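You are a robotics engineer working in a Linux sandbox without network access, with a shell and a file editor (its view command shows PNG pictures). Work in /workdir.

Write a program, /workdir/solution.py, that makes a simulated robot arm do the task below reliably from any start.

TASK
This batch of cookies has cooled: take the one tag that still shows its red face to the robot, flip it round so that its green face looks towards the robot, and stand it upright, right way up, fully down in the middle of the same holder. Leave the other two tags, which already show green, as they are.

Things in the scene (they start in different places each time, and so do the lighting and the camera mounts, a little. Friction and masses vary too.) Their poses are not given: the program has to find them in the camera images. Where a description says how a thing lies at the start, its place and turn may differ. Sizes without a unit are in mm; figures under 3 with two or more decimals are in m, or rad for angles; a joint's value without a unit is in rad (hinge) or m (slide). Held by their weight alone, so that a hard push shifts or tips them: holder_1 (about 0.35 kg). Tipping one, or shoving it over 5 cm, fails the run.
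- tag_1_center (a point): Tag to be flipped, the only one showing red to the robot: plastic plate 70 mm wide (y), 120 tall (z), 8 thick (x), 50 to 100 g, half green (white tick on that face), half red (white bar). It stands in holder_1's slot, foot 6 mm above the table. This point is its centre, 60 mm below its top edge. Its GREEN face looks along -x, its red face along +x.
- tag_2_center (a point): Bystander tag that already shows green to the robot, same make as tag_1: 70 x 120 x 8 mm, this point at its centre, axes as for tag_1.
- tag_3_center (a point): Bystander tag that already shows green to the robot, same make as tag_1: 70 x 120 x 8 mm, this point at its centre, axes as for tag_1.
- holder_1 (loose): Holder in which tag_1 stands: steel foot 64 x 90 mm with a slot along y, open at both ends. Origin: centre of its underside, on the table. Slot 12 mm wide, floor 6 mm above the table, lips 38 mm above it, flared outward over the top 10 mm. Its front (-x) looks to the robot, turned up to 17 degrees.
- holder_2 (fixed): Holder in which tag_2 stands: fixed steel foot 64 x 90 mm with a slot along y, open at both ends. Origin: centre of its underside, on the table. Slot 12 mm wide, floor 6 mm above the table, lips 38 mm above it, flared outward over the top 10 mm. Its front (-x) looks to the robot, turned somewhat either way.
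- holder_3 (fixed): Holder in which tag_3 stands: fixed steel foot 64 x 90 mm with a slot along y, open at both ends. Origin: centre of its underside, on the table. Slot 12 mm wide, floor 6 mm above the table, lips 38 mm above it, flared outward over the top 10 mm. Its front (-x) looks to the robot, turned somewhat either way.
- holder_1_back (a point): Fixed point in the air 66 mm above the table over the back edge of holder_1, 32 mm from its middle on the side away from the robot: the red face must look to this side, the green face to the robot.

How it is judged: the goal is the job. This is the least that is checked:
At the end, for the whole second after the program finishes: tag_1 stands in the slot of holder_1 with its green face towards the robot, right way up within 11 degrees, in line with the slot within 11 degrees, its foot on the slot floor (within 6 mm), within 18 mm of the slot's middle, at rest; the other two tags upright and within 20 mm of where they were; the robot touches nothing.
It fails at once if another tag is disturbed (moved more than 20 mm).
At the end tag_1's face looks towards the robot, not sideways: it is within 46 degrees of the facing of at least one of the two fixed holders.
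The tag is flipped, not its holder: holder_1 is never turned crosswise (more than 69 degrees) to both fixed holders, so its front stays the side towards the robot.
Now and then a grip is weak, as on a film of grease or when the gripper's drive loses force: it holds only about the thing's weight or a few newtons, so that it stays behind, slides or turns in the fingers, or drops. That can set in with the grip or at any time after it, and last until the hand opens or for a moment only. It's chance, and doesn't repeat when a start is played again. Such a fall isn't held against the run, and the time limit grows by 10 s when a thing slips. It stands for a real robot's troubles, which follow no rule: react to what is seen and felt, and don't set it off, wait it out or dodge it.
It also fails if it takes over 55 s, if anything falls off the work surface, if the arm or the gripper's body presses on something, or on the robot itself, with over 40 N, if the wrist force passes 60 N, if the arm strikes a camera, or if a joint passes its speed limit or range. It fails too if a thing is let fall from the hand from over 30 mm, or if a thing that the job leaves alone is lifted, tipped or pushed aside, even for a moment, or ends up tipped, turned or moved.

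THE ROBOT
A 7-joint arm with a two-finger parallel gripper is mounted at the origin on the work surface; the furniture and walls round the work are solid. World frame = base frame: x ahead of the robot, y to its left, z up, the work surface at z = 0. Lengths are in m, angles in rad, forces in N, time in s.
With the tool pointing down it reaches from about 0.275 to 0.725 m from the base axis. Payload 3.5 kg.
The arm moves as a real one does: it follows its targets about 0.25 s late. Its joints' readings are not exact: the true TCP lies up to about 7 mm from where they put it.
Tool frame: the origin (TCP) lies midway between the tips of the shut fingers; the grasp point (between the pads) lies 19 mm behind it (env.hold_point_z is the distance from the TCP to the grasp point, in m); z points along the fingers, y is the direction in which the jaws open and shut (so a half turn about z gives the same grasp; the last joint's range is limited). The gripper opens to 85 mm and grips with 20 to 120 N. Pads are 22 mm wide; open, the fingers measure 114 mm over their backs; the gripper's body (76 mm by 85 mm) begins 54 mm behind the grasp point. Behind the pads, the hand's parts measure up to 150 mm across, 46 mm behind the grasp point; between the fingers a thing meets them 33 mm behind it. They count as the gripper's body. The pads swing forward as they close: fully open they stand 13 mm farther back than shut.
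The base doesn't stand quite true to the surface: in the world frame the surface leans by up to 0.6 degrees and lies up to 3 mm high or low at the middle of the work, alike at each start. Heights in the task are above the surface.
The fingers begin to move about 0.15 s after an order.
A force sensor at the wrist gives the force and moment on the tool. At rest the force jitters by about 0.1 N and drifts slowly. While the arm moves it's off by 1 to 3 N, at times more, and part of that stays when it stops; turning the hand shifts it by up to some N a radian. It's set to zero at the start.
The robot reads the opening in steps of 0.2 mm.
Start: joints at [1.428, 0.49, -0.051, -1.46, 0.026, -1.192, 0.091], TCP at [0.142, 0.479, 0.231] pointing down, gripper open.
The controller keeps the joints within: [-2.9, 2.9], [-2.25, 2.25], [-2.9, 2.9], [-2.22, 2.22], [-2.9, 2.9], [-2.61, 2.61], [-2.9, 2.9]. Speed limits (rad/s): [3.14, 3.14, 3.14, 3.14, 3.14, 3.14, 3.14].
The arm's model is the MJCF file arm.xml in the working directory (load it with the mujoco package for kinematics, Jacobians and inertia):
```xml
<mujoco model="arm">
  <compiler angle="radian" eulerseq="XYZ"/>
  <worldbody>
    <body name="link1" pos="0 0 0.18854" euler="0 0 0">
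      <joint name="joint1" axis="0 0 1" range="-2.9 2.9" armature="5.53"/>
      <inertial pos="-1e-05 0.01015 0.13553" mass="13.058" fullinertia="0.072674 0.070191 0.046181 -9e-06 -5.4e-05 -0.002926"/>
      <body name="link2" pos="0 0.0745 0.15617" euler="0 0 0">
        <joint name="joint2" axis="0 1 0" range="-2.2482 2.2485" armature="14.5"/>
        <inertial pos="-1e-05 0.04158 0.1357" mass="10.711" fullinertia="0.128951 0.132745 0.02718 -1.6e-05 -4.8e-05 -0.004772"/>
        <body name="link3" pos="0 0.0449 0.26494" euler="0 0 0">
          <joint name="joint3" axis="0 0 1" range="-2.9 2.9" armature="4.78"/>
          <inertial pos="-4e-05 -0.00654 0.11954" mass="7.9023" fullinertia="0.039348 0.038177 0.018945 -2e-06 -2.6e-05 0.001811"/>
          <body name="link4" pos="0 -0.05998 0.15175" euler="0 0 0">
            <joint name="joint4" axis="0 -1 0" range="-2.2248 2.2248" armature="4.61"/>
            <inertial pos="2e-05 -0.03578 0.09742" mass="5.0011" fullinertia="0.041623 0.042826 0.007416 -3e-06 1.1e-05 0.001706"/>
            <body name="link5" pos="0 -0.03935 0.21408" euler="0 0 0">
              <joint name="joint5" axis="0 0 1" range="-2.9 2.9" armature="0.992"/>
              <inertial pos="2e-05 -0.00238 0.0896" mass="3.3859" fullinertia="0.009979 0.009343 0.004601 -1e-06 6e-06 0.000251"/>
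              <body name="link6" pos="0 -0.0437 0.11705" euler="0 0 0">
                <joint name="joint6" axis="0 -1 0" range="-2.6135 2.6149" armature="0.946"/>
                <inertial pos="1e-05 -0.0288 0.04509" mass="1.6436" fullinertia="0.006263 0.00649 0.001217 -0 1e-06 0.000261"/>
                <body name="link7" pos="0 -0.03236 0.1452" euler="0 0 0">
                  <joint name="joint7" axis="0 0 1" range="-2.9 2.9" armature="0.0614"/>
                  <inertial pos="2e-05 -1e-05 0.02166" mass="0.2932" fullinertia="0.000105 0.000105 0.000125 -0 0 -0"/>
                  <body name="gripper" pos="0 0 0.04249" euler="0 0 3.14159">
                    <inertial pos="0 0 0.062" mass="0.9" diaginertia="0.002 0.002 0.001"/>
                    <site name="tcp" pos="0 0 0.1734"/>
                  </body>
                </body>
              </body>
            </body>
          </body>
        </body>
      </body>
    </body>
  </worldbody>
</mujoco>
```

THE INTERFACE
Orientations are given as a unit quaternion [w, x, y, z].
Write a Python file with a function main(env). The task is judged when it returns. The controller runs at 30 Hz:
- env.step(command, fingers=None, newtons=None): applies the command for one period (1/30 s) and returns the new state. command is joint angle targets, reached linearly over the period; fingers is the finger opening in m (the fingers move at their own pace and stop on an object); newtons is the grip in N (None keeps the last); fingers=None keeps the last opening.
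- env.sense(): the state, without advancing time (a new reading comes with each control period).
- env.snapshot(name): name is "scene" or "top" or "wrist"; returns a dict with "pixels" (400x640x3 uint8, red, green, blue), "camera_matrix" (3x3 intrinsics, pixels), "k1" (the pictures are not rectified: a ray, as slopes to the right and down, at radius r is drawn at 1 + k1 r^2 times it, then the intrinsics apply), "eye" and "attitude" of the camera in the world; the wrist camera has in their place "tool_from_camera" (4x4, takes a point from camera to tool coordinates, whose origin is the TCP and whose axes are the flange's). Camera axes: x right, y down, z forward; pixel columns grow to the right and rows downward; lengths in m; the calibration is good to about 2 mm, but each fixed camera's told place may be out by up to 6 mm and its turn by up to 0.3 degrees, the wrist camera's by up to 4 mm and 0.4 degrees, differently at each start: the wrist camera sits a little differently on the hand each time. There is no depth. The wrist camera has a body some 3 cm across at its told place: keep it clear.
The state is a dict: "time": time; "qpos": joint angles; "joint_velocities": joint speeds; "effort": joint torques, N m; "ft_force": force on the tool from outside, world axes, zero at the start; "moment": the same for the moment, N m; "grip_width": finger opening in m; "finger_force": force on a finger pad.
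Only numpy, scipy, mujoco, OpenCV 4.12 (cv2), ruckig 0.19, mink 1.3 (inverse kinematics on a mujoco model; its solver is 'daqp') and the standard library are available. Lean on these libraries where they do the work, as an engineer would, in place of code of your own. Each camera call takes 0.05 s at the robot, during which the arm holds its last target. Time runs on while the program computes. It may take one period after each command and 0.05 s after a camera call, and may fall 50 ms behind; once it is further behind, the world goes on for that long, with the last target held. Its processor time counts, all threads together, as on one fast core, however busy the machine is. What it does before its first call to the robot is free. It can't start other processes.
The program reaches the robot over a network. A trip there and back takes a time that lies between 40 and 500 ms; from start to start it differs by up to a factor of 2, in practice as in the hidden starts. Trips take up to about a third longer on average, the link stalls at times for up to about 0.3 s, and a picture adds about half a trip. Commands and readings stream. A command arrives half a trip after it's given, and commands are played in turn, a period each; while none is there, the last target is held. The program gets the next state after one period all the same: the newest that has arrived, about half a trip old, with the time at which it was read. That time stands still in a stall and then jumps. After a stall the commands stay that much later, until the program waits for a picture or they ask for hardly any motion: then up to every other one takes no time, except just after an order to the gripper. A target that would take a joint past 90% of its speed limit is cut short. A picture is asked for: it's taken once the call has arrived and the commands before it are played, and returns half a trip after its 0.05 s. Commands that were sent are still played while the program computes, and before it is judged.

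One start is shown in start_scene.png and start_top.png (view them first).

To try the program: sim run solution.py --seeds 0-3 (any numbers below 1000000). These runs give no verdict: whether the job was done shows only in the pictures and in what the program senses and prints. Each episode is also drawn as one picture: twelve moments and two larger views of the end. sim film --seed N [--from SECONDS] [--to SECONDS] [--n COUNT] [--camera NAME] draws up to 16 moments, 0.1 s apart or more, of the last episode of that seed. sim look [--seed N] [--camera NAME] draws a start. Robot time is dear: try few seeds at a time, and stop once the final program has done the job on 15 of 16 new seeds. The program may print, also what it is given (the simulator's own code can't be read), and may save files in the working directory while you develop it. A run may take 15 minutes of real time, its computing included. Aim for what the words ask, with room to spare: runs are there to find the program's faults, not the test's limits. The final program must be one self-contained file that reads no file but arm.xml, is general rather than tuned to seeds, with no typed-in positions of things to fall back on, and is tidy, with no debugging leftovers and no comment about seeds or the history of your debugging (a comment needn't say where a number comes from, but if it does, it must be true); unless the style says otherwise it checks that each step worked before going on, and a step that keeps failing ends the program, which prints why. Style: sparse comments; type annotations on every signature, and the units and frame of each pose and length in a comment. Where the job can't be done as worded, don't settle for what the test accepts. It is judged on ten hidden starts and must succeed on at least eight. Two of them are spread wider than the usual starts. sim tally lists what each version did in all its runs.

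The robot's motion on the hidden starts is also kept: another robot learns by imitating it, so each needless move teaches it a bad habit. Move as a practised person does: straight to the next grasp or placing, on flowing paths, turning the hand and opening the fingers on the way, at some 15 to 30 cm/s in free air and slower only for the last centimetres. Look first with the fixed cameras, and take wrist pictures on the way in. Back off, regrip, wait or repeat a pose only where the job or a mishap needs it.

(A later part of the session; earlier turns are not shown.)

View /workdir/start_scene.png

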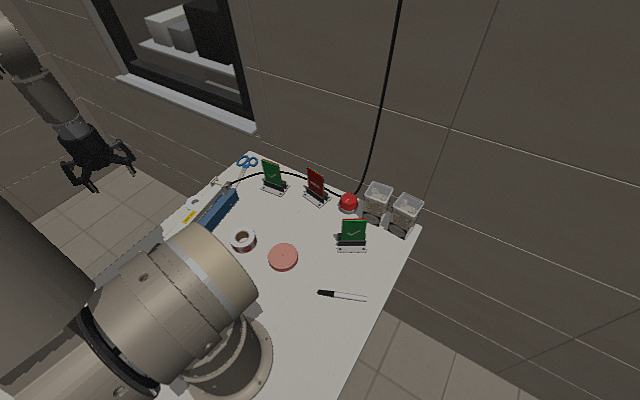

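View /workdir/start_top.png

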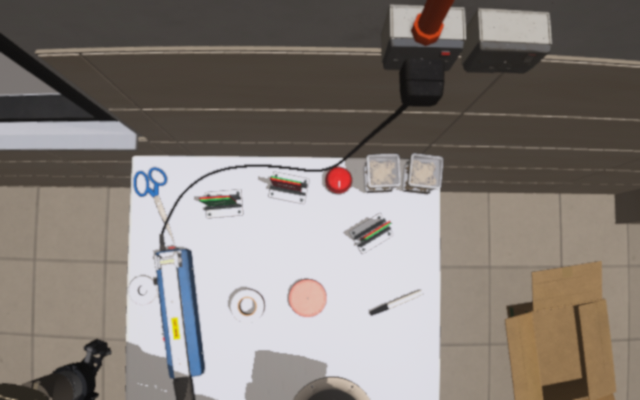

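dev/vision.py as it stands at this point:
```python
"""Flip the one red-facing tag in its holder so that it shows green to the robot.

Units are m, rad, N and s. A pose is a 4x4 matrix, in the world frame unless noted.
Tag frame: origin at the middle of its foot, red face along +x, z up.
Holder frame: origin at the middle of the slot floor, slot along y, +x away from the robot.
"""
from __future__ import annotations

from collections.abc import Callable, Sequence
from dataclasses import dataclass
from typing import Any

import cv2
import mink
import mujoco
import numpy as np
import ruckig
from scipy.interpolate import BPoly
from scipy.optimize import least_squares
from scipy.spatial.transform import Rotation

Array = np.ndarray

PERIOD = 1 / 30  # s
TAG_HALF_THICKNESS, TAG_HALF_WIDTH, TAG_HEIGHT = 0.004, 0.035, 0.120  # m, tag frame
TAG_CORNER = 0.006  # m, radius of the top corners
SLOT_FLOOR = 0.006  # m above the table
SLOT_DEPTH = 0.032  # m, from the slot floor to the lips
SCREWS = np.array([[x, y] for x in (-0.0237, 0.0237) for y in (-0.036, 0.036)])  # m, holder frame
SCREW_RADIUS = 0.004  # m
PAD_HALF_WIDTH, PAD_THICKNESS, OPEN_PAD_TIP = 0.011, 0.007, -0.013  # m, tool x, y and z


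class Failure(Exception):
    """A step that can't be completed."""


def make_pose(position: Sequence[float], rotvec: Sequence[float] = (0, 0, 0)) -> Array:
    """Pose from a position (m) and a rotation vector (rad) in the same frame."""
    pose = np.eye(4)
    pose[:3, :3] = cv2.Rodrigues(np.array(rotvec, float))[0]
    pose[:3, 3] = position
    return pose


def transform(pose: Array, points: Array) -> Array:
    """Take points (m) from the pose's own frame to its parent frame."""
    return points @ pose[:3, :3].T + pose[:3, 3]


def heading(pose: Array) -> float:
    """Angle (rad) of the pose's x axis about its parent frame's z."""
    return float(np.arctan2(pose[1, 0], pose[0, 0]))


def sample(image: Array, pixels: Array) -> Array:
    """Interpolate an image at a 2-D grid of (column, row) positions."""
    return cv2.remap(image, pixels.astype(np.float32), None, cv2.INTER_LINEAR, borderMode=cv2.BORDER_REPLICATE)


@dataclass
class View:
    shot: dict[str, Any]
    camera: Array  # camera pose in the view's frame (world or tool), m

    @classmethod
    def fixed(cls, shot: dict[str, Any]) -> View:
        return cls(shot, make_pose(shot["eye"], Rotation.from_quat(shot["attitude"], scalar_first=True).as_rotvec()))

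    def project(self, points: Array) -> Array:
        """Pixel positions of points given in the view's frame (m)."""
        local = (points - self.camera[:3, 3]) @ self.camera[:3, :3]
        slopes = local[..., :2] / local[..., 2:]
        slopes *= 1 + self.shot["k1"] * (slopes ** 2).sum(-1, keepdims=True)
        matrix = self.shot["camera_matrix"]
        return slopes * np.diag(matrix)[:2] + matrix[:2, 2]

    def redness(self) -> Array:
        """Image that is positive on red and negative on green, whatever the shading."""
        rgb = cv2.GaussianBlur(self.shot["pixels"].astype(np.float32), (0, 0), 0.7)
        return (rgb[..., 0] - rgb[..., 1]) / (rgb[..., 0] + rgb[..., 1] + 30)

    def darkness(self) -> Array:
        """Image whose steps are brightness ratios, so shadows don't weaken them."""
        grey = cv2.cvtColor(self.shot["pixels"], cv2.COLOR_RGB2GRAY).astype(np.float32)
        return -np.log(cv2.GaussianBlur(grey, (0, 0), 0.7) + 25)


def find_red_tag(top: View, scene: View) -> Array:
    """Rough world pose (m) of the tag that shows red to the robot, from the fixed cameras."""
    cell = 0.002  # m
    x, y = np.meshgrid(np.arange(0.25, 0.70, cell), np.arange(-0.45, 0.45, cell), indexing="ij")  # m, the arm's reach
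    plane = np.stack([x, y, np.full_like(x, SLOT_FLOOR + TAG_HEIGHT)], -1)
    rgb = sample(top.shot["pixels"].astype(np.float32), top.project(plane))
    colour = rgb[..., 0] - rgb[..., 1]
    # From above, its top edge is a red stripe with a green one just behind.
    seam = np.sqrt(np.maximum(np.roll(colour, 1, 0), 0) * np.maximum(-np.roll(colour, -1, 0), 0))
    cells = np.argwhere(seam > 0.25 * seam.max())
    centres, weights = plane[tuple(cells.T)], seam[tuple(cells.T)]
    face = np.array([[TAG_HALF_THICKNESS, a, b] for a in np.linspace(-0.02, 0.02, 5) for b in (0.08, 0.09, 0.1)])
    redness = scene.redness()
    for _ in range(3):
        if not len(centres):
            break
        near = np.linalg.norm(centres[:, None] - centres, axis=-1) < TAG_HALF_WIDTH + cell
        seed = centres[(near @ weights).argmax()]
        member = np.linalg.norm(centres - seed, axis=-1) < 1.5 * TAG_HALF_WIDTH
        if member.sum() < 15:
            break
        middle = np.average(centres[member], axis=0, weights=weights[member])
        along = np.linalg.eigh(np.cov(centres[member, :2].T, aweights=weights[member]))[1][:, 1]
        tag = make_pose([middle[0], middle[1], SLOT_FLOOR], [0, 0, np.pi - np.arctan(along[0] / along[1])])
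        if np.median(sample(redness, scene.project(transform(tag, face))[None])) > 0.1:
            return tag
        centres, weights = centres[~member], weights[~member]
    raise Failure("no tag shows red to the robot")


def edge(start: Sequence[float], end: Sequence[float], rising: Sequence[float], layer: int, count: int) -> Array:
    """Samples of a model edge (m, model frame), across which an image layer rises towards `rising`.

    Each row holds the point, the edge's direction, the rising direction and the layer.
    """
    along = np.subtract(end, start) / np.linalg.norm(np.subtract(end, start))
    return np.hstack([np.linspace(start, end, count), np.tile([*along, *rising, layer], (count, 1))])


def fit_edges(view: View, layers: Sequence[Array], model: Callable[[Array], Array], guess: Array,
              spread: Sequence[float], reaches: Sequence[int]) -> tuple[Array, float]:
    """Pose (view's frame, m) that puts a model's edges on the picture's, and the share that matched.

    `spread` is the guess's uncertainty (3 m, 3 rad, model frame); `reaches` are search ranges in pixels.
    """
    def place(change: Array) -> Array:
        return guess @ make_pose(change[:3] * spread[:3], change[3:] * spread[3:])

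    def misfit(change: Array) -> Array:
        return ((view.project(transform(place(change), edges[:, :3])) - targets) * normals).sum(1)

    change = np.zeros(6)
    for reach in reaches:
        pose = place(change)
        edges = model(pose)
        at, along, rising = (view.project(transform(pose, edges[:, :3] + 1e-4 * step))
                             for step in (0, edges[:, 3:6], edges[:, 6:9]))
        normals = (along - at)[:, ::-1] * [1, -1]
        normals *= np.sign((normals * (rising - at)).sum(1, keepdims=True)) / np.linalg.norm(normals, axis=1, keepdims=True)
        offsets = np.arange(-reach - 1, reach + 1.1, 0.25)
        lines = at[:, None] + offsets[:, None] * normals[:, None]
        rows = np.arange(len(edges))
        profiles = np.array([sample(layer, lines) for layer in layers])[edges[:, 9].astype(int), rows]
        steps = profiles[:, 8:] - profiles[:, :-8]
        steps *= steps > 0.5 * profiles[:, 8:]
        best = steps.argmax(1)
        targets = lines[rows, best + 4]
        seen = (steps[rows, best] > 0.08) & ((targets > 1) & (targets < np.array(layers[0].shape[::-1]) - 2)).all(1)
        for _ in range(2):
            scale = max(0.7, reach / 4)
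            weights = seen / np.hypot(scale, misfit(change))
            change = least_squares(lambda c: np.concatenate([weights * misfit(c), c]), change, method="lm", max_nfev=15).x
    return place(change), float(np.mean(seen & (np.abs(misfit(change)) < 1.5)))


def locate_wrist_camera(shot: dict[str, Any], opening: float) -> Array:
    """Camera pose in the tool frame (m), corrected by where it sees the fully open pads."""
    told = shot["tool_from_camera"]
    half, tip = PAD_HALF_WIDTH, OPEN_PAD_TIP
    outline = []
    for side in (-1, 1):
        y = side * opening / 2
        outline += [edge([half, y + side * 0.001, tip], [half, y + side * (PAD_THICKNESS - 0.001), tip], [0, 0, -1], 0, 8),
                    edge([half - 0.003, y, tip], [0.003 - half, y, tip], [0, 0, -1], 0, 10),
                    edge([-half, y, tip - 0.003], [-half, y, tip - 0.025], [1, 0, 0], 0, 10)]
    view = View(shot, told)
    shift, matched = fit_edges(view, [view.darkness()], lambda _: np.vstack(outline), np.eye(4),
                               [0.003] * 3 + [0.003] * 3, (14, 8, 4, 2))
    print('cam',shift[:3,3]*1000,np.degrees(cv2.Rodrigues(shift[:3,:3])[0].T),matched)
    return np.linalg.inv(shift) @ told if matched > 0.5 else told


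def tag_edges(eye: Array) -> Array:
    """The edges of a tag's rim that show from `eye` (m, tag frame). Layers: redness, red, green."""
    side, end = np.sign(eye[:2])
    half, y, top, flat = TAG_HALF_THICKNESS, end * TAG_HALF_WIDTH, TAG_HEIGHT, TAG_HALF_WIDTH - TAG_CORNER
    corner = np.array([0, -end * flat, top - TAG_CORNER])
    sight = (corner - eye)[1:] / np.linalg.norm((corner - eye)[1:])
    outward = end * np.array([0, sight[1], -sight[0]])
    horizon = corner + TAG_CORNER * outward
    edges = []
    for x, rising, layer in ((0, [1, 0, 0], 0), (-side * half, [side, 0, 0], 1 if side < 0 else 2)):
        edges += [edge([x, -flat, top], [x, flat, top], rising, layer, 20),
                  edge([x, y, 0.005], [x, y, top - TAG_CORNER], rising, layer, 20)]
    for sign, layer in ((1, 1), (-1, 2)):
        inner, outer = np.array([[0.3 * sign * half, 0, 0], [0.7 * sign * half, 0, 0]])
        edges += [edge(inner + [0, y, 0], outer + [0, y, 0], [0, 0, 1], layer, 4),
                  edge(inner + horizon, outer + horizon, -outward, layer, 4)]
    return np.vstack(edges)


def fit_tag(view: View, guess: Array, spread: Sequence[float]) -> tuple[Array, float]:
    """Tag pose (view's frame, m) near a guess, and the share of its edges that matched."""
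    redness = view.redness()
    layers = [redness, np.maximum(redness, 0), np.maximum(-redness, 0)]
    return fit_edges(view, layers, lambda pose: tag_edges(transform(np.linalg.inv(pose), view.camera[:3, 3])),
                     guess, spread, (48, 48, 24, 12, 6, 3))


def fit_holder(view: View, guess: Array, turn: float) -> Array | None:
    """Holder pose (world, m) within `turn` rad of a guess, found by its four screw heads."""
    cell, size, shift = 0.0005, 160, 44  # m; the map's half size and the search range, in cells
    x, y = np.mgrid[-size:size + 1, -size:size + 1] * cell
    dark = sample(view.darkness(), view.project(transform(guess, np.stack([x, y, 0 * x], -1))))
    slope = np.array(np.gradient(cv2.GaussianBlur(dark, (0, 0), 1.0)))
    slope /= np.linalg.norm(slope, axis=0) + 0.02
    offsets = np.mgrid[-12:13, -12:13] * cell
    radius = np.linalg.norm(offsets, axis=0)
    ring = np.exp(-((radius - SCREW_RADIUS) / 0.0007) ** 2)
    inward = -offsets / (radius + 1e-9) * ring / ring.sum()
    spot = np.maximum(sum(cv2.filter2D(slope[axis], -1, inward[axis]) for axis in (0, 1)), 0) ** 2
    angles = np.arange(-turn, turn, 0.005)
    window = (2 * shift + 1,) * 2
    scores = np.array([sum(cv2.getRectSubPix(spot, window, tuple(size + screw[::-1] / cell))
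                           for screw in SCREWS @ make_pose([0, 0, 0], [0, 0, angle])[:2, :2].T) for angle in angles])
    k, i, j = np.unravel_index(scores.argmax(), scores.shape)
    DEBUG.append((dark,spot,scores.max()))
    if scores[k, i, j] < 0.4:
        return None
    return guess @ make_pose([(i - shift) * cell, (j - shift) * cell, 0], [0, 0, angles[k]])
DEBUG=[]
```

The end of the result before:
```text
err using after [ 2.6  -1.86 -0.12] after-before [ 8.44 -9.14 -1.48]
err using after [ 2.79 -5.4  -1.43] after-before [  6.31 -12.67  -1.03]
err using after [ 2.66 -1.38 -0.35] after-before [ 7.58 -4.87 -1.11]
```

```bash
cd /workdir; python - <<'E'
s=open('dev/vision.py').read()
s=s.replace("DEBUG=[]\n","").replace("    DEBUG.append((dark,spot,scores.max()))\n","")
s='\n'.join(l for l in s.split('\n') if "print('cam'" not in l)
s=s.replace('''

class Failure''','''
WALL_LIMIT = 0.63  # m, world x that the wrist camera's body stays short of
CAMERA_SWING = 0.10  # m, from the tool axis to the outside of that body

GRASP_HEIGHT = 0.080  # m, TCP above the tag's foot
HOVER_HEIGHT = 0.162  # m, TCP above the tag's foot when looking at it
LIFT = SLOT_DEPTH + 0.014  # m
OPENING = 0.044  # m
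GRIP = 20.0  # N
ATTEMPTS = 5


class Failure''',1)
s=s.replace('''              spread: Sequence[float], reaches: Sequence[int]) -> tuple''','''              pivot: Array, spread: Sequence[float], reaches: Sequence[int]) -> tuple''')
s=s.replace('''    `spread` is the guess's uncertainty (3 m, 3 rad, model frame); `reaches` are search ranges in pixels.''','''    `spread` is the guess's uncertainty about `pivot` (3 m, 3 rad, model frame); `reaches` are search ranges (px).''')
s=s.replace("return guess @ make_pose(change[:3] * spread[:3], change[3:] * spread[3:])","return guess @ make_pose(pivot + change[:3] * spread[:3], change[3:] * spread[3:]) @ make_pose(-pivot)")
s=s.replace("np.eye(4),\n                               [0.003] * 3 + [0.003] * 3,","np.eye(4),\n                               told[:3, 3], [0.003] * 3 + [0.002] * 3,")
s=s.replace("guess, spread, (48","guess, np.array([0, 0, GRASP_HEIGHT + 0.019]), spread, (48")
s=s.replace("if scores[k, i, j] < 0.4:","if scores[k, i, j] < 0.9:")
s+='''

def hand_pose(position: Sequence[float], angle: float) -> Array:
    """World pose of the tool pointing down, TCP at `position` (m), its x axis at `angle` (rad) from world x."""
    return make_pose(position, [0, 0, angle]) @ np.diag([1.0, -1.0, -1.0, 1.0])


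def raised(pose: Array, height: float) -> Array:
    """A world pose moved up by `height` (m)."""
    return make_pose([0, 0, height]) @ pose


def over(thing: Array, height: float, side: float) -> Array:
    """Tool pose `height` (m) above a tag or holder, jaws across it, camera to the left (side 1) or right (-1)."""
    return hand_pose(thing[:3, 3] + [0, 0, height], np.arctan(np.tan(heading(thing))) + side * np.pi / 2)


class Robot:
    def __init__(self, env: Any) -> None:
        model = mujoco.MjModel.from_xml_path("arm.xml")
        self.env = env
        self.commanded, self.measured = mink.Configuration(model), mink.Configuration(model)
        self.reach = mink.FrameTask("tcp", "site", position_cost=1.0, orientation_cost=1.0)
        self.elbow = mink.PostureTask(model, cost=[0, 0, 0.02, 0, 0, 0, 0])
        self.state = env.sense()
        self.commanded.update(self.state["qpos"])
        self.elbow.set_target(self.state["qpos"])
        self.target = self.tool()  # last commanded tool pose, world, m
        shot = env.snapshot("wrist")
        self.camera = locate_wrist_camera(shot, self.state["grip_width"])  # tool frame, m

    @property
    def side(self) -> float:
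        """1 if the wrist camera is on the left of the hand as the robot sees it, else -1."""
        return float(np.sign(heading(self.target)))

    def tool(self, joints: Array | None = None) -> Array:
        """World pose of the tool (m) at the given joint angles, by default the measured ones."""
        self.measured.update(self.state["qpos"] if joints is None else joints)
        return self.measured.get_transform_frame_to_world("tcp", "site").as_matrix()

    def holding(self) -> bool:
        return abs(self.state["grip_width"] - 2 * TAG_HALF_THICKNESS) < 0.004

    def step(self, pose: Array, fingers: float | None = None) -> None:
        """Command a world pose of the tool (m), and a finger opening (m), for one period."""
        self.target = pose
        self.reach.set_target(mink.SE3.from_matrix(pose))
        for _ in range(2):
            velocity = mink.solve_ik(self.commanded, [self.reach, self.elbow], 1.0, "daqp", 1e-6)
            self.commanded.integrate_inplace(velocity, 1.0)
        self.state = self.env.step(self.commanded.q, fingers=fingers, newtons=GRIP)

    def glide(self, poses: Sequence[Array], speed: float, acceleration: float, fingers: float | None = None,
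              stop: Callable[[], bool] = lambda: False) -> bool:
        """Follow the Bezier curve from the last target by way of `poses` (world, m); False if `stop` cut it short.

        `speed` (m/s) and `acceleration` (m/s^2) count a turn of 1 rad as 0.1 m.
        """
        def coordinates(pose: Array) -> list[float]:
            tilt = cv2.Rodrigues(pose[:3, :3] @ hand_pose([0, 0, 0], heading(pose))[:3, :3].T)[0].ravel()
            return [*pose[:3, 3], heading(pose), *tilt]

        curve = BPoly(np.array([coordinates(pose) for pose in (self.target, *poses)])[:, None], [0, 1])
        knots = np.linspace(0, 1, 200)
        strides = np.linalg.norm(np.diff(curve(knots), axis=0) * [1, 1, 1, 0.1, 0.1, 0.1, 0.1], axis=1)
        arc = np.concatenate([[0], np.cumsum(strides)])
        limits, timing = ruckig.InputParameter(1), ruckig.Trajectory(1)
        limits.target_position = [arc[-1]]
        limits.max_velocity, limits.max_acceleration, limits.max_jerk = [speed], [acceleration], [8 * acceleration]
        ruckig.Ruckig(1).calculate(limits, timing)
        for time in np.linspace(0, timing.duration, int(timing.duration / PERIOD) + 2)[1:]:
            point = curve(np.interp(timing.at_time(time)[0][0], arc, knots))
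            self.step(make_pose(point[:3], point[4:]) @ hand_pose([0, 0, 0], point[3]), fingers)
            if stop():
                return False
        return True

    def wait(self, done: Callable[[], bool], timeout: float, fingers: float | None = None) -> bool:
        """Hold the last target until `done`, at most for `timeout` (s)."""
        for _ in range(round(timeout / PERIOD)):
            if done():
                return True
            self.step(self.target, fingers)
        return done()

    def lag(self) -> float:
        """Distance (m) by which the tool trails its target, 1 rad counting as 0.1 m."""
        error = np.linalg.inv(self.target) @ self.tool()
        return float(np.hypot(np.linalg.norm(error[:3, 3]), 0.1 * heading(error)))

    def look(self) -> tuple[View, Array]:
        """A wrist picture as a world-frame view, and the tool's world pose (m) when it was taken."""
        before = self.state["qpos"]
        shot = self.env.snapshot("wrist")
        self.state = self.env.sense()
        tool = self.tool(0.35 * before + 0.65 * self.state["qpos"])
        return View(shot, tool @ self.camera), tool


def approach(robot: Robot, tag: Array) -> None:
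    """Swing round the base and come down to hover over a tag (world pose, m)."""
    start, hover = robot.target, over(tag, HOVER_HEIGHT, robot.side)
    ends = np.array([start[:2, 3], hover[:2, 3]])
    middle = ends.mean(0) * np.linalg.norm(ends, axis=1).mean() / np.linalg.norm(ends.mean(0))
    high = raised(hover, 0.05)
    via = hand_pose([*middle, max(start[2, 3], high[2, 3])], heading(hover))
    robot.glide([via, high, high, hover], 0.30, 0.6, fingers=OPENING)


def survey(robot: Robot, guess: Array) -> tuple[Array, Array]:
    """World poses (m) of the free-standing tag under the hand and of its holder."""
    robot.wait(lambda: robot.lag() < 0.012, 1.0)
    view, _ = robot.look()
    for turn in (0, np.pi):
        tag, matched = fit_tag(view, guess @ make_pose([0, 0, 0], [0, 0, turn]), [0.01, 0.01, 0.007, 0.012, 0.03, 0.05])
        if matched > 0.7:
            break
    else:
        raise Failure("the tag isn't standing at its holder")
    upright = make_pose(tag[:3, 3], [0, 0, np.arctan(np.tan(heading(tag)))])
    holder = fit_holder(view, upright, 0.15)
    DBG('survey', tag, holder, matched)
    return tag, upright if holder is None else holder


def shows_green(tag: Array) -> bool:
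    """Whether a tag (world pose, m) has its green face to the robot."""
    return bool(tag[0, 0] > 0)


def seated(tag: Array, holder: Array) -> bool:
    """Whether a tag stands upright on the floor of the slot, in its middle (world poses, m)."""
    offset = np.abs(transform(np.linalg.inv(holder), tag[:3, 3]))
    return bool((offset < [0.005, 0.008, 0.005]).all() and tag[2, 2] > np.cos(0.1))


def grasp(robot: Robot, tag: Array) -> Array | None:
    """Pinch the top of a tag (world pose, m); its pose in the tool frame (m), or None if it isn't held."""
    goal = over(tag, GRASP_HEIGHT, robot.side)
    robot.glide([raised(goal, 0.065), raised(goal, 0.05), goal], 0.16, 0.6)
    robot.wait(lambda: robot.lag() < 0.008, 1.0)
    robot.wait(lambda: robot.state["finger_force"] > 0.5 * GRIP, 1.0, fingers=0.0)
    if not robot.holding():
        return None
    return np.linalg.inv(goal) @ make_pose(tag[:3, 3], [0, 0, heading(tag)])


def check_grip(view: View, tool: Array, held: Array) -> Array | None:
    """Pose of the tag in the tool frame (m): `held` unless it is seen to have slipped; None if it's lost."""
    tag, matched = fit_tag(view, tool @ held, [0.001, 0.0015, 0.01, 0.05, 0.005, 0.005])
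    slip = np.linalg.inv(tool @ held) @ tag
    pitch = np.arctan2(slip[2, 1], slip[2, 2])
    DBG('grip', slip, matched)
    if matched < 0.6:
        return None
    if abs(slip[2, 3]) < 0.006 and abs(pitch) < 0.04:
        return held
    return held @ make_pose([0, *slip[1:3, 3]], [pitch, 0, 0])


def clearance(tag: Array, holder: Array) -> float:
    """Height (m) of the tag's lowest corner above the holder's lips (world poses, m)."""
    return tag[2, 3] - TAG_HALF_WIDTH * abs(tag[2, 1]) - holder[2, 3] - SLOT_DEPTH


def seat_pose(holder: Array, held: Array, side: float) -> Array:
    """World pose of the tool (m) that stands a tag, `held` in the tool frame, in the middle of the slot."""
    options = [holder @ make_pose([0, 0, 0], [0, 0, turn]) @ np.linalg.inv(held) for turn in (0, np.pi)]
    return max(options, key=lambda pose: side * pose[1, 0])


def turn_round(robot: Robot, goal: Array) -> bool:
    """Turn the hand half round to `goal` (world, m), drawing back if the camera would near the wall."""
    middle = (robot.target[:3, 3] + goal[:3, 3]) / 2
    middle[0] -= 2 * max(0.0, middle[0] + CAMERA_SWING - WALL_LIMIT)
    via = hand_pose(middle, (heading(robot.target) + heading(goal)) / 2)
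    return robot.glide([via, goal], 0.24, 0.5, stop=lambda: not robot.holding())


def lower(robot: Robot, goal: Array) -> None:
    """Lower the held tag into the slot, the tool to `goal` (world, m), stopping early where it bears on something."""
    free = robot.state["ft_force"][2]

    def bears() -> bool:
        return robot.state["ft_force"][2] - free > 6.0

    height = robot.target[2, 3] - goal[2, 3]
    if robot.glide([raised(goal, 0.9 * height), raised(goal, 0.7 * height), goal], 0.07, 0.3, stop=bears):
        robot.wait(lambda: robot.lag() < 0.003 or bears(), 1.0)
    if bears():
        robot.step(robot.tool())


def handle(robot: Robot, tag: Array, holder: Array) -> str | None:
    """Lift the tag, flip it if it shows red and seat it (world poses, m); says what went wrong, if anything."""
    held = grasp(robot, tag)
    if held is None:
        return "the fingers missed the tag"
    side = robot.side
    top = raised(robot.target, LIFT)
    robot.glide([top], 0.12, 0.4)
    robot.wait(lambda: robot.lag() < 0.015, 1.0)
    held = check_grip(*robot.look(), held) if robot.holding() else None
    if held is None:
        return "the tag stayed behind"
    if clearance(top @ held, holder) < 0.005:
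        lower(robot, seat_pose(holder, held, side))
        return "the tag slid in the fingers"
    if not shows_green(tag):
        side = -side
        goal = seat_pose(holder, held, side)
        if not turn_round(robot, raised(goal, top[2, 3] - goal[2, 3])):
            return "the tag dropped during the turn"
        robot.wait(lambda: robot.lag() < 0.012, 1.0)
        view, tool = robot.look()
        held = check_grip(view, tool, held) if robot.holding() else None
        if held is None:
            return "the tag dropped after the turn"
        seen = fit_holder(view, holder, 0.15)
        DBG('holder', seen)
        holder = holder if seen is None else seen
    lower(robot, seat_pose(holder, held, side))
    return None


def release(robot: Robot, holder: Array) -> None:
    """Let go and rise clear, to hover over the holder (world pose, m)."""
    if not robot.wait(lambda: robot.state["grip_width"] > 0.016, 1.5, fingers=OPENING):
        raise Failure("the fingers don't open")
    hover = over(holder, HOVER_HEIGHT, robot.side)
    clear = raised(robot.target, hover[2, 3] - robot.target[2, 3])
    robot.glide([clear, clear, hover], 0.18, 0.6)


def flip_tag(env: Any) -> None:
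    top, scene = View.fixed(env.snapshot("top")), View.fixed(env.snapshot("scene"))
    robot = Robot(env)
    guess = find_red_tag(top, scene)
    approach(robot, guess)
    tag, holder = survey(robot, guess)
    for _ in range(ATTEMPTS):
        mishap = handle(robot, tag, holder)
        if mishap:
            print(f"Mishap: {mishap}.")
        release(robot, holder)
        tag, holder = survey(robot, holder)
        if shows_green(tag) and seated(tag, holder):
            return
    raise Failure(f"the tag isn't seated green side out after {ATTEMPTS} attempts")


def main(env: Any) -> None:
    try:
        flip_tag(env)
        print("Done: the tag stands in its holder and shows green.")
    except Failure as failure:
        print(f"Stopped: {failure}.")
'''
open('dev/src.py','w').write(s)
E
cat > dev/mk.py <<'E'
# builds solution.py (no DBG lines) and dev/rec.py (recording wrapper, optional injected fault)
import sys,re
s=open('/workdir/dev/src.py').read()
open('/workdir/solution.py','w').write('\n'.join(l for l in s.split('\n') if 'DBG(' not in l))
inject=sys.argv[1] if len(sys.argv)>1 else 'None'
open('/workdir/dev/rec.py','w').write(s+f'\nINJECT={inject}\n'+open('/workdir/dev/wrap.py').read())
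E
cat > dev/wrap.py <<'E'
import pickle as _p, time as _t
np.set_printoptions(precision=1,suppress=True,linewidth=200)
def _sh(T): return np.r_[T[:3,3]*1000,Rotation.from_matrix(T[:3,:3]).as_euler('ZYX',degrees=True)] if isinstance(T,np.ndarray) and T.shape==(4,4) else (round(T,2) if isinstance(T,float) else T)
_W=[]
def DBG(*a): print(f"{_W[0].env.sense()['time']:.1f}",*[_sh(x) for x in a])
class _Env:
    def __init__(s,env): s.env=env;s.log=[];s.shots=[];s.hold_point_z=env.hold_point_z;s.f=None;s.n=0;s.mark=None;s.q0=None;s.last=None
    def sense(s): return s.env.sense()
    def snapshot(s,n):
        r=s.env.snapshot(n);s.shots.append((n,r,len(s.log),s.env.sense()));return r
    def step(s,q,fingers=None,newtons=None):
        if fingers is not None: s.f=fingers
        if INJECT:
            shot,delay,dur,width=INJECT
            if len(s.shots)>=shot:
                s.n+=1
                if s.n==delay and s.f==0: fingers=width
                elif s.n==delay+dur and s.f==0: fingers=0.
        st=s.env.step(q,fingers=fingers,newtons=newtons);s.log.append((np.array(q),fingers,st));return st
_main=main
def main(env):
    e=_Env(env);_W[:]=[e]
    try: _main(e)
    finally:
        name=f"/workdir/dev/rec/{int(_t.time()*100)%10**8}.pkl";_p.dump((e.shots,e.log),open(name,'wb'));print(name)
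E
mkdir -p dev/rec; python dev/mk.py; sim run dev/rec.py --seeds 0-3
```

```text
seed 0: ran (12.34 s, 0.16 s of it while the program computed)
  peaks (forces smoothed over 0.04 s; joint_speed as a share of its limit): {'wrist_N': 8.52, 'joint_speed': 0.76}
  printed:
    3.1 survey [490.5 251.1   6.3 164.5   0.2  -1.1] [490.9 248.9   6.3 -16.6   0.    0. ] 1.0
    5.8 grip [-0.1  1.3  0.9 -0.1 -0.1 -0.7] 0.83
    8.0 grip [-0.3  1.3  0.7 -0.1 -0.1 -0.7] 0.83
    8.0 holder [488.9 247.4   6.3 -14.9   0.    0. ]
    10.9 survey [490.7 249.    4.9 -14.4  -1.1   0.9] [489.3 247.8   4.9 -15.5   0.    0. ] 1.0
    Done: the tag stands in its holder and shows green.
    /workdir/dev/rec/21440569.pkl
seed 1: ran (12.88 s, 0.15 s of it while the program computed)
  peaks (forces smoothed over 0.04 s; joint_speed as a share of its limit): {'wrist_N': 4.12, 'joint_speed': 0.75}
  printed:
    3.4 survey [ 472.6  110.2    6.6 -165.     1.1   -0.3] [471.2 113.5   6.6  15.6   0.    0. ] 0.99
    6.2 grip [-0.1  1.5 -0.4  0.  -0.2 -0.3] 0.9
    8.5 grip [-0.5  1.8 -0.2 -0.  -0.  -0.1] 0.85
    8.6 holder [470.4 110.7   6.6  15.9   0.    0. ]
    11.5 survey [469.8 113.3   3.7  15.8  -0.4   0.4] [470.4 111.4   3.7  15.5   0.    0. ] 0.99
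    Done: the tag stands in its holder and shows green.
    /workdir/dev/rec/21440632.pkl
seed 2: ran (13.16 s, 0.15 s of it while the program computed)
  peaks (forces smoothed over 0.04 s; joint_speed as a share of its limit): {'wrist_N': 4.67, 'joint_speed': 0.76}
  printed:
    4.1 survey [ 478.6 -190.4    3.   167.1    1.2   -0.4] [ 479.  -188.4    3.   -14.     0.     0. ] 1.0
    6.7 grip [-0.6  1.1 -0.4 -0.2  0.1 -0.6] 0.85
    9.0 grip [-1.   1.3 -0.5 -0.2  0.2 -0.6] 0.85
    9.0 holder [ 476.5 -188.3    3.   -12.9    0.     0. ]
    11.8 survey [ 475.9 -186.6    2.4  -13.7   -0.2    0.4] [ 476.5 -188.3    2.4  -12.6    0.     0. ] 1.0
    Done: the tag stands in its holder and shows green.
    /workdir/dev/rec/21440777.pkl
seed 3: ran (12.99 s, 0.15 s of it while the program computed)
  peaks (forces smoothed over 0.04 s; joint_speed as a share of its limit): {'wrist_N': 4.0, 'joint_speed': 0.74}
  printed:
    3.4 survey [ 471.6  119.     6.3 -177.5    0.8   -0.6] [472.2 116.5   6.3   3.1   0.    0. ] 1.0
    6.2 grip [-0.2  1.9 -0.  -0.1 -0.1 -0.4] 0.88
    8.6 grip [-0.2  1.8  0.4 -0.1 -0.1 -0.4] 0.88
    8.7 holder [470.3 114.4   6.3   3.4   0.    0. ]
    11.6 survey [470.7 117.3   4.8   3.4  -1.6   0.8] [470.3 115.2   4.8   3.1   0.    0. ] 1.0
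    Done: the tag stands in its holder and shows green.
    /workdir/dev/rec/21440663.pkl
seed 0 drawn, picture: /workdir/pics/film_15_0.png
seed 1 drawn, picture: /workdir/pics/film_15_1.png
seed 2 drawn, picture: /workdir/pics/film_15_2.png
seed 3 drawn, picture: /workdir/pics/film_15_3.png
4 run
```

View /workdir/pics/film_15_2.png

```bash
cd /workdir; cat > dev/plot.py <<'E'
import sys,pickle,cv2,numpy as np,mujoco
m=mujoco.MjModel.from_xml_path('arm.xml');D=mujoco.MjData(m)
def fk(q):
    D.qpos[:]=q;mujoco.mj_kinematics(m,D);R=D.site_xmat.reshape(3,3);return np.array([*D.site_xpos[0],np.arctan2(R[1,0],R[0,0])])
cols=[]
for f in sys.argv[1:]:
    shots,log=pickle.load(open(f,'rb'));t=np.array([s['time'] for _,_,s in log]);X=np.array([fk(s['qpos']) for _,_,s in log]);C=np.array([fk(q) for q,_,_ in log])
    F=np.array([s['ft_force'] for _,_,s in log]);M=np.array([s['moment'] for _,_,s in log])
    sp=np.r_[0,np.linalg.norm(np.diff(X[:,:3],axis=0),axis=1)/np.maximum(np.diff(t),.02)]
    P=[('z',[X[:,2],C[:,2]]),('yaw',[X[:,3],C[:,3]]),('speed',[sp]),('Fz',[F[:,2]]),('Fxy',[F[:,0],F[:,1]]),('Mz',[M[:,2]]),('w',[np.array([s['grip_width'] for _,_,s in log])]),('ff',[np.array([s['finger_force'] for _,_,s in log])])]
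    W=1800//len(sys.argv[1:]);rows=[]
    for n,ys in P:
        im=np.full((130,W,3),255,'u1');lo=min(y.min() for y in ys);hi=max(y.max() for y in ys)+1e-9
        for k in range(int(t[-1])+1): cv2.line(im,(int(k/t[-1]*W),0),(int(k/t[-1]*W),130),(225,225,225))
        for y,c in zip(ys,[(200,0,0),(0,0,200)]): cv2.polylines(im,[np.c_[t/t[-1]*W,125-(y-lo)/(hi-lo)*115].astype('i4')],False,c)
        cv2.putText(im,f'{n} {lo:.3f}..{hi:.3f}',(3,12),0,.45,(0,0,0));im[-1]=0;im[:,-1]=0;rows.append(im)
    cols.append(np.vstack(rows))
cv2.imwrite('dev/P.png',np.hstack(cols))
E
python dev/plot.py dev/rec/*.pkl
```

View /workdir/dev/P.png

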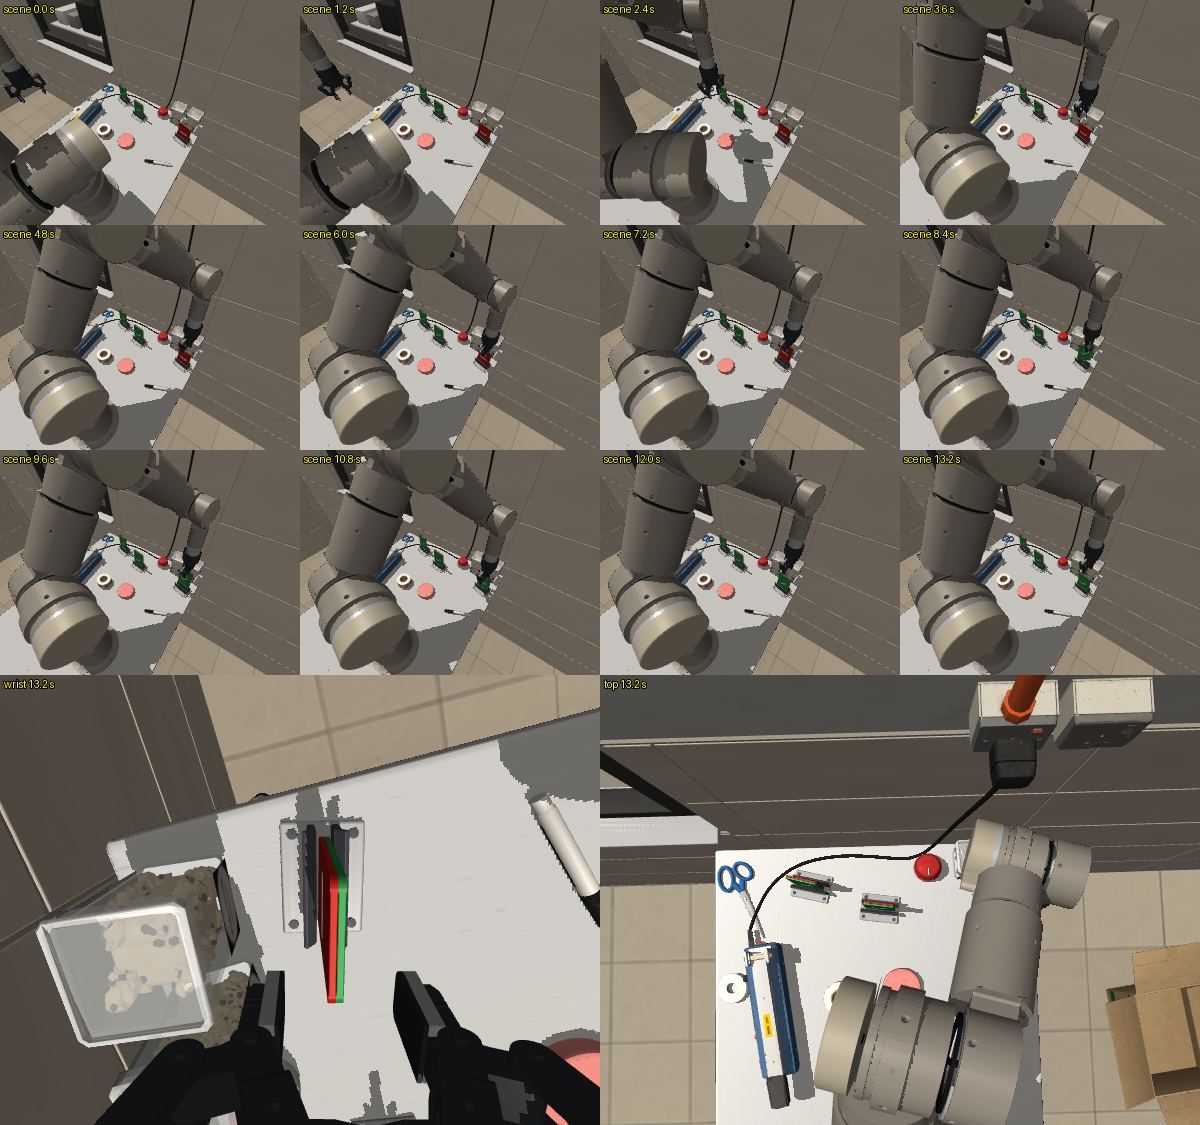

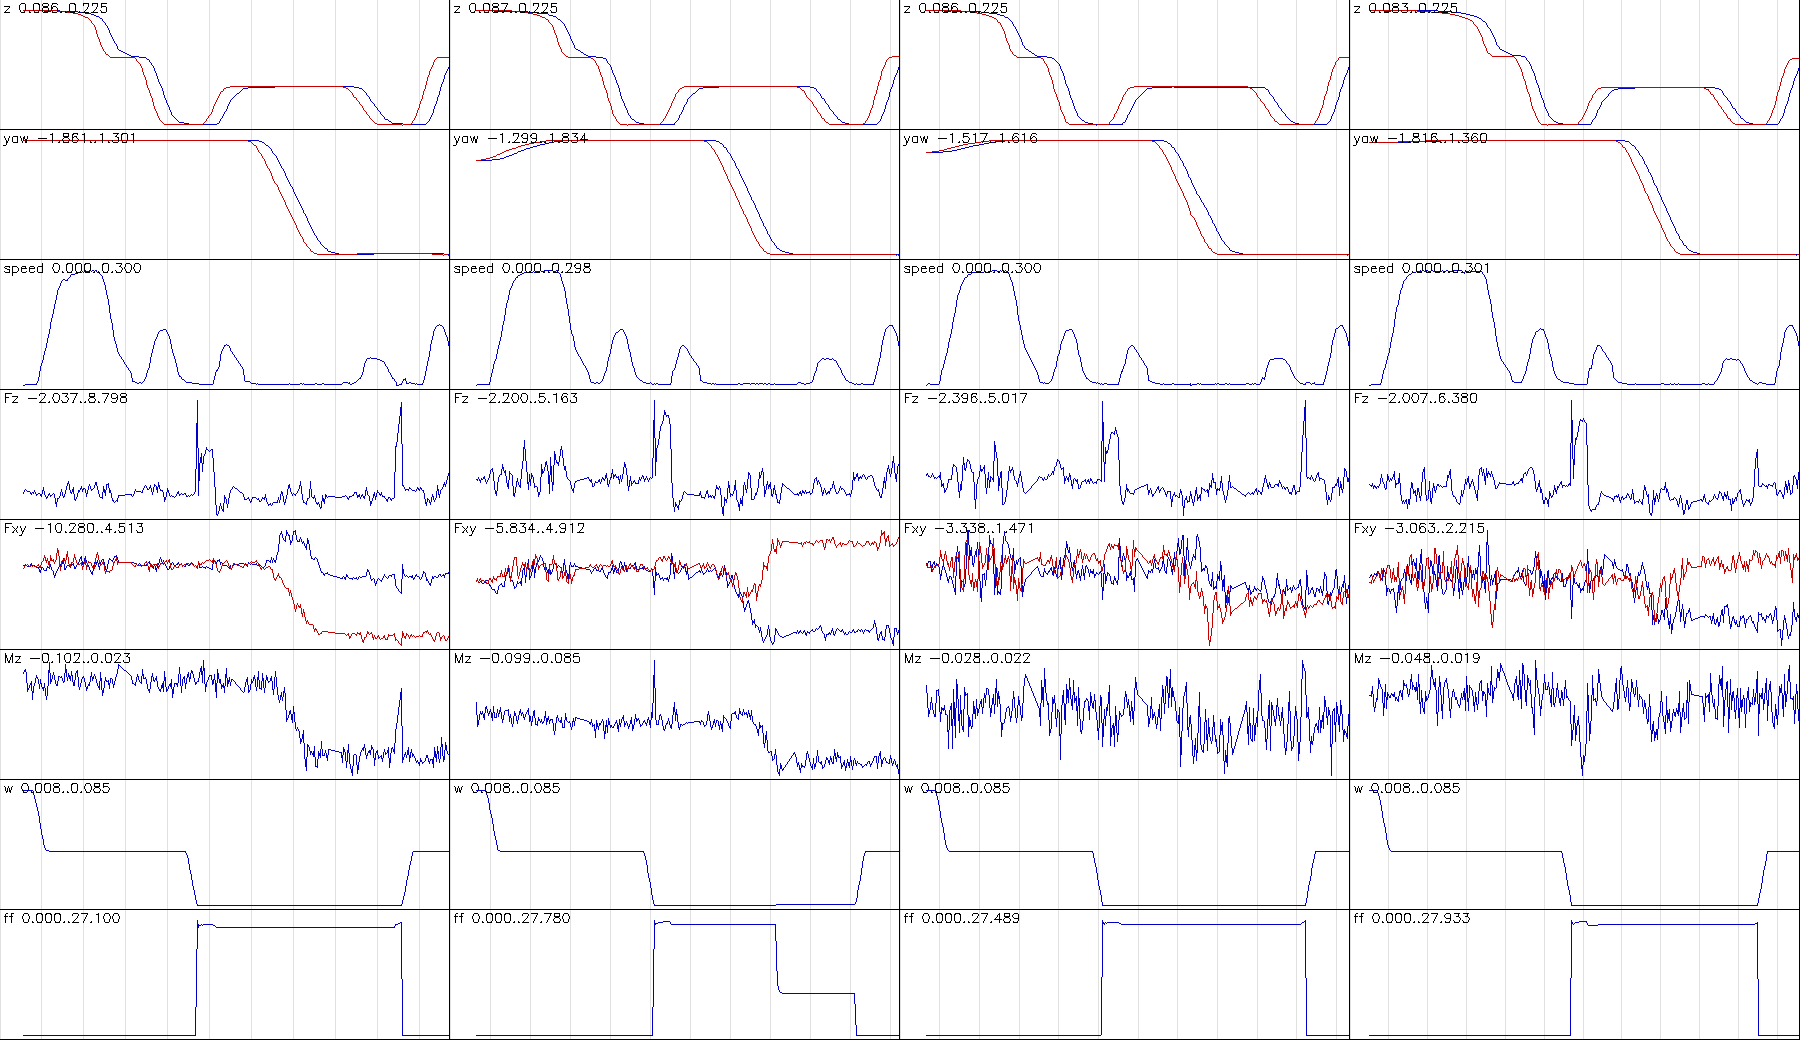

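```bash
cd /workdir; python - <<'E'
s=open('dev/src.py').read()
s=s.replace("OPENING = 0.044","OPENING = 0.034")
a=s.index("def check_grip");b=s.index("def clearance")
s=s[:a]+'''def check_grip(view: View, tool: Array, held: Array) -> Array | None:
    """Pose of the tag in the tool frame (m): `held` unless it is seen to have slipped; None if it isn't seen."""
    pivot = make_pose([0, 0, PINCH_HEIGHT])
    for slide, pitch in ((0, 0), (0.02, 0), (0.04, 0), (0.01, 0.25), (0.01, -0.25)):
        guess = tool @ held @ pivot @ make_pose([0, 0, -slide], [pitch, 0, 0]) @ np.linalg.inv(pivot)
        tag, matched = fit_tag(view, guess, [0.001, 0.0015, 0.01, 0.05, 0.005, 0.005])
        DBG('grip', np.linalg.inv(tool @ held) @ tag, matched)
        if matched > 0.7:
            break
    else:
        return None
    slip = np.linalg.inv(tool @ held) @ tag
    pitch = np.arctan2(slip[2, 1], slip[2, 2])
    if abs(slip[2, 3]) < 0.004 and abs(pitch) < 0.035:
        return held
    return held @ make_pose([0, *slip[1:3, 3]], [pitch, 0, 0])


'''+s[b:]
s=s.replace("GRASP_HEIGHT + 0.019]","PINCH_HEIGHT]").replace("HOVER_HEIGHT = ","PINCH_HEIGHT = GRASP_HEIGHT + 0.019  # m, middle of the pads above the tag's foot\nHOVER_HEIGHT = ",1)
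a=s.index("    held = check_grip(*robot.look()");b=s.index("def release")
s=s[:a]+'''    seen = check_grip(*robot.look(), held) if robot.holding() else None
    if not robot.holding():
        return "the tag stayed behind"
    if seen is None or clearance(top @ seen, holder) < 0.005:
        lower(robot, seat_pose(holder, held if seen is None else seen, side))
        return "the tag slid in the fingers"
    held = seen
    if not shows_green(tag):
        side = -side
        goal = seat_pose(holder, held, side)
        if not turn_round(robot, raised(goal, top[2, 3] - goal[2, 3])):
            return "the tag dropped during the turn"
        robot.wait(lambda: robot.lag() < 0.015, 1.0)
        view, tool = robot.look()
        if not robot.holding():
            return "the tag dropped after the turn"
        seen = check_grip(view, tool, held)
        held = held if seen is None else seen
        seen = fit_holder(view, holder, 0.15)
        DBG('holder', seen)
        holder = holder if seen is None else seen
    lower(robot, seat_pose(holder, held, side))
    return None


'''+s[b:]
s=s.replace("robot.wait(lambda: robot.lag() < 0.012, 1.0)\n    view, _","robot.wait(lambda: robot.lag() < 0.018, 1.0)\n    view, _").replace("robot.lag() < 0.008","robot.lag() < 0.01")
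open('dev/src.py','w').write(s)
E
mkdir -p dev/old; mv dev/rec/*.pkl dev/old
i=4; for inj in "(5,22,200,0.0095)" "(5,2,2,0.0095)" "(6,2,2,0.0095)" "(4,52,2,0.0095)"; do echo $inj; python dev/mk.py "$inj"; sim run dev/rec.py --seeds $i; i=$((i+1)); done; python dev/plot.py dev/rec/*.pkl
```

View /workdir/dev/P.png

```text
(5,22,200,0.0095)
seed 4: ran (9.71 s, 0.05 s of it while the program computed)
  peaks (forces smoothed over 0.04 s; joint_speed as a share of its limit): {'wrist_N': 9.13, 'joint_speed': 0.25}
  printed:
    3.4 survey [423.6 -47.7   3.9 167.    1.   -0.5] [422.4 -52.6   3.9 -14.1   0.    0. ] 1.0
    6.0 grip [ -1.3   5.1 -14.9   0.4  -0.6  -0.9] 0.82
    Mishap: the tag slid in the fingers.
    8.3 survey [415.9 -59.2   4.8 -14.2  -1.7   0.1] [421.1 -52.8   4.8 -13.1   0.    0. ] 0.92
    Done: the tag stands in its holder and shows green.
    /workdir/dev/rec/21447185.pkl
seed 4 drawn, picture: /workdir/pics/film_16_4.png
1 run
(5,2,2,0.0095)
seed 5: stopped at 13.96 s: the force at the wrist passed 60 N (13.96 s, 0.15 s of it while the program computed)
  peaks (forces smoothed over 0.04 s; joint_speed as a share of its limit): {'wrist_N': 65.39, 'joint_speed': 0.75}
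  printed:
    3.2 survey [433.9 146.4   5.4 172.6   1.1  -0.6] [433.  143.    5.4  -7.2   0.    0. ] 1.0
    6.0 grip [-0.3  2.2 -0.8 -0.2  0.  -0.8] 0.84
    8.3 grip [ -0.6   1.6 -20.9  -0.2   0.1  -0.8] 0.95
    8.4 holder None
    10.2 survey [429.9 132.1   3.2  -7.7  -0.7   0.9] [433.9 150.2   3.2  -7.1   0.    0. ] 1.0
    12.9 grip [ -1.7   2.  -12.    0.1  -0.5  -0.2] 0.92
    /workdir/dev/rec/21449125.pkl
seed 5 drawn, picture: /workdir/pics/film_17_5.png
1 run
(6,2,2,0.0095)
seed 6: stopped at 8.39 s: the force at the wrist passed 60 N (8.39 s, 0.11 s of it while the program computed)
  peaks (forces smoothed over 0.04 s; joint_speed as a share of its limit): {'wrist_N': 65.21, 'joint_speed': 0.75}
  printed:
    2.9 survey [448.3 193.8   4.  175.1   0.8  -0.7] [448.1 191.3   4.   -3.7   0.    0. ] 1.0
    5.3 grip [-0.2  1.5  0.6 -0.1 -0.2 -0.8] 0.83
    7.5 grip [-0.5  1.5  1.4 -0.1 -0.  -0.6] 0.83
    7.6 holder [446.1 190.4   4.   -4.    0.    0. ]
    /workdir/dev/rec/21450436.pkl
seed 6 drawn, picture: /workdir/pics/film_18_6.png
1 run
(4,52,2,0.0095)
seed 7: stopped at 11.24 s: the force at the wrist passed 60 N (11.24 s, 0.12 s of it while the program computed)
  peaks (forces smoothed over 0.04 s; joint_speed as a share of its limit): {'wrist_N': 60.15, 'joint_speed': 0.23}
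  printed:
    3.0 survey [499.4 186.7   5.3 172.    0.9  -0.6] [500.  187.6   5.3  -9.2   0.    0. ] 1.0
    5.5 grip [ -1.5   2.2 -11.7   0.2  -0.1  -1.8] 0.96
    Mishap: the tag slid in the fingers.
    7.7 survey [498.5 179.5   9.4  -7.9  -1.5  -0.7] [503.3 188.9   9.4  -9.1   0.    0. ] 0.85
    10.2 grip [ -3.1  -3.1 -11.5   0.4   0.    0.3] 0.62
    10.2 grip [ -3.1  -3.1 -11.6   0.4   0.1   0.4] 0.62
    10.2 grip [ -3.1  -3.  -11.3   0.3   0.    0.5] 0.61
    10.3 grip [-4.6  5.  -8.7  0.6  0.6  4.2] 0.52
    10.3 grip [ -3.2 -13.7 -11.4  -0.    0.1  -6.5] 0.45
    /workdir/dev/rec/21451907.pkl
seed 7 drawn, picture: /workdir/pics/film_19_7.png
1 run
```

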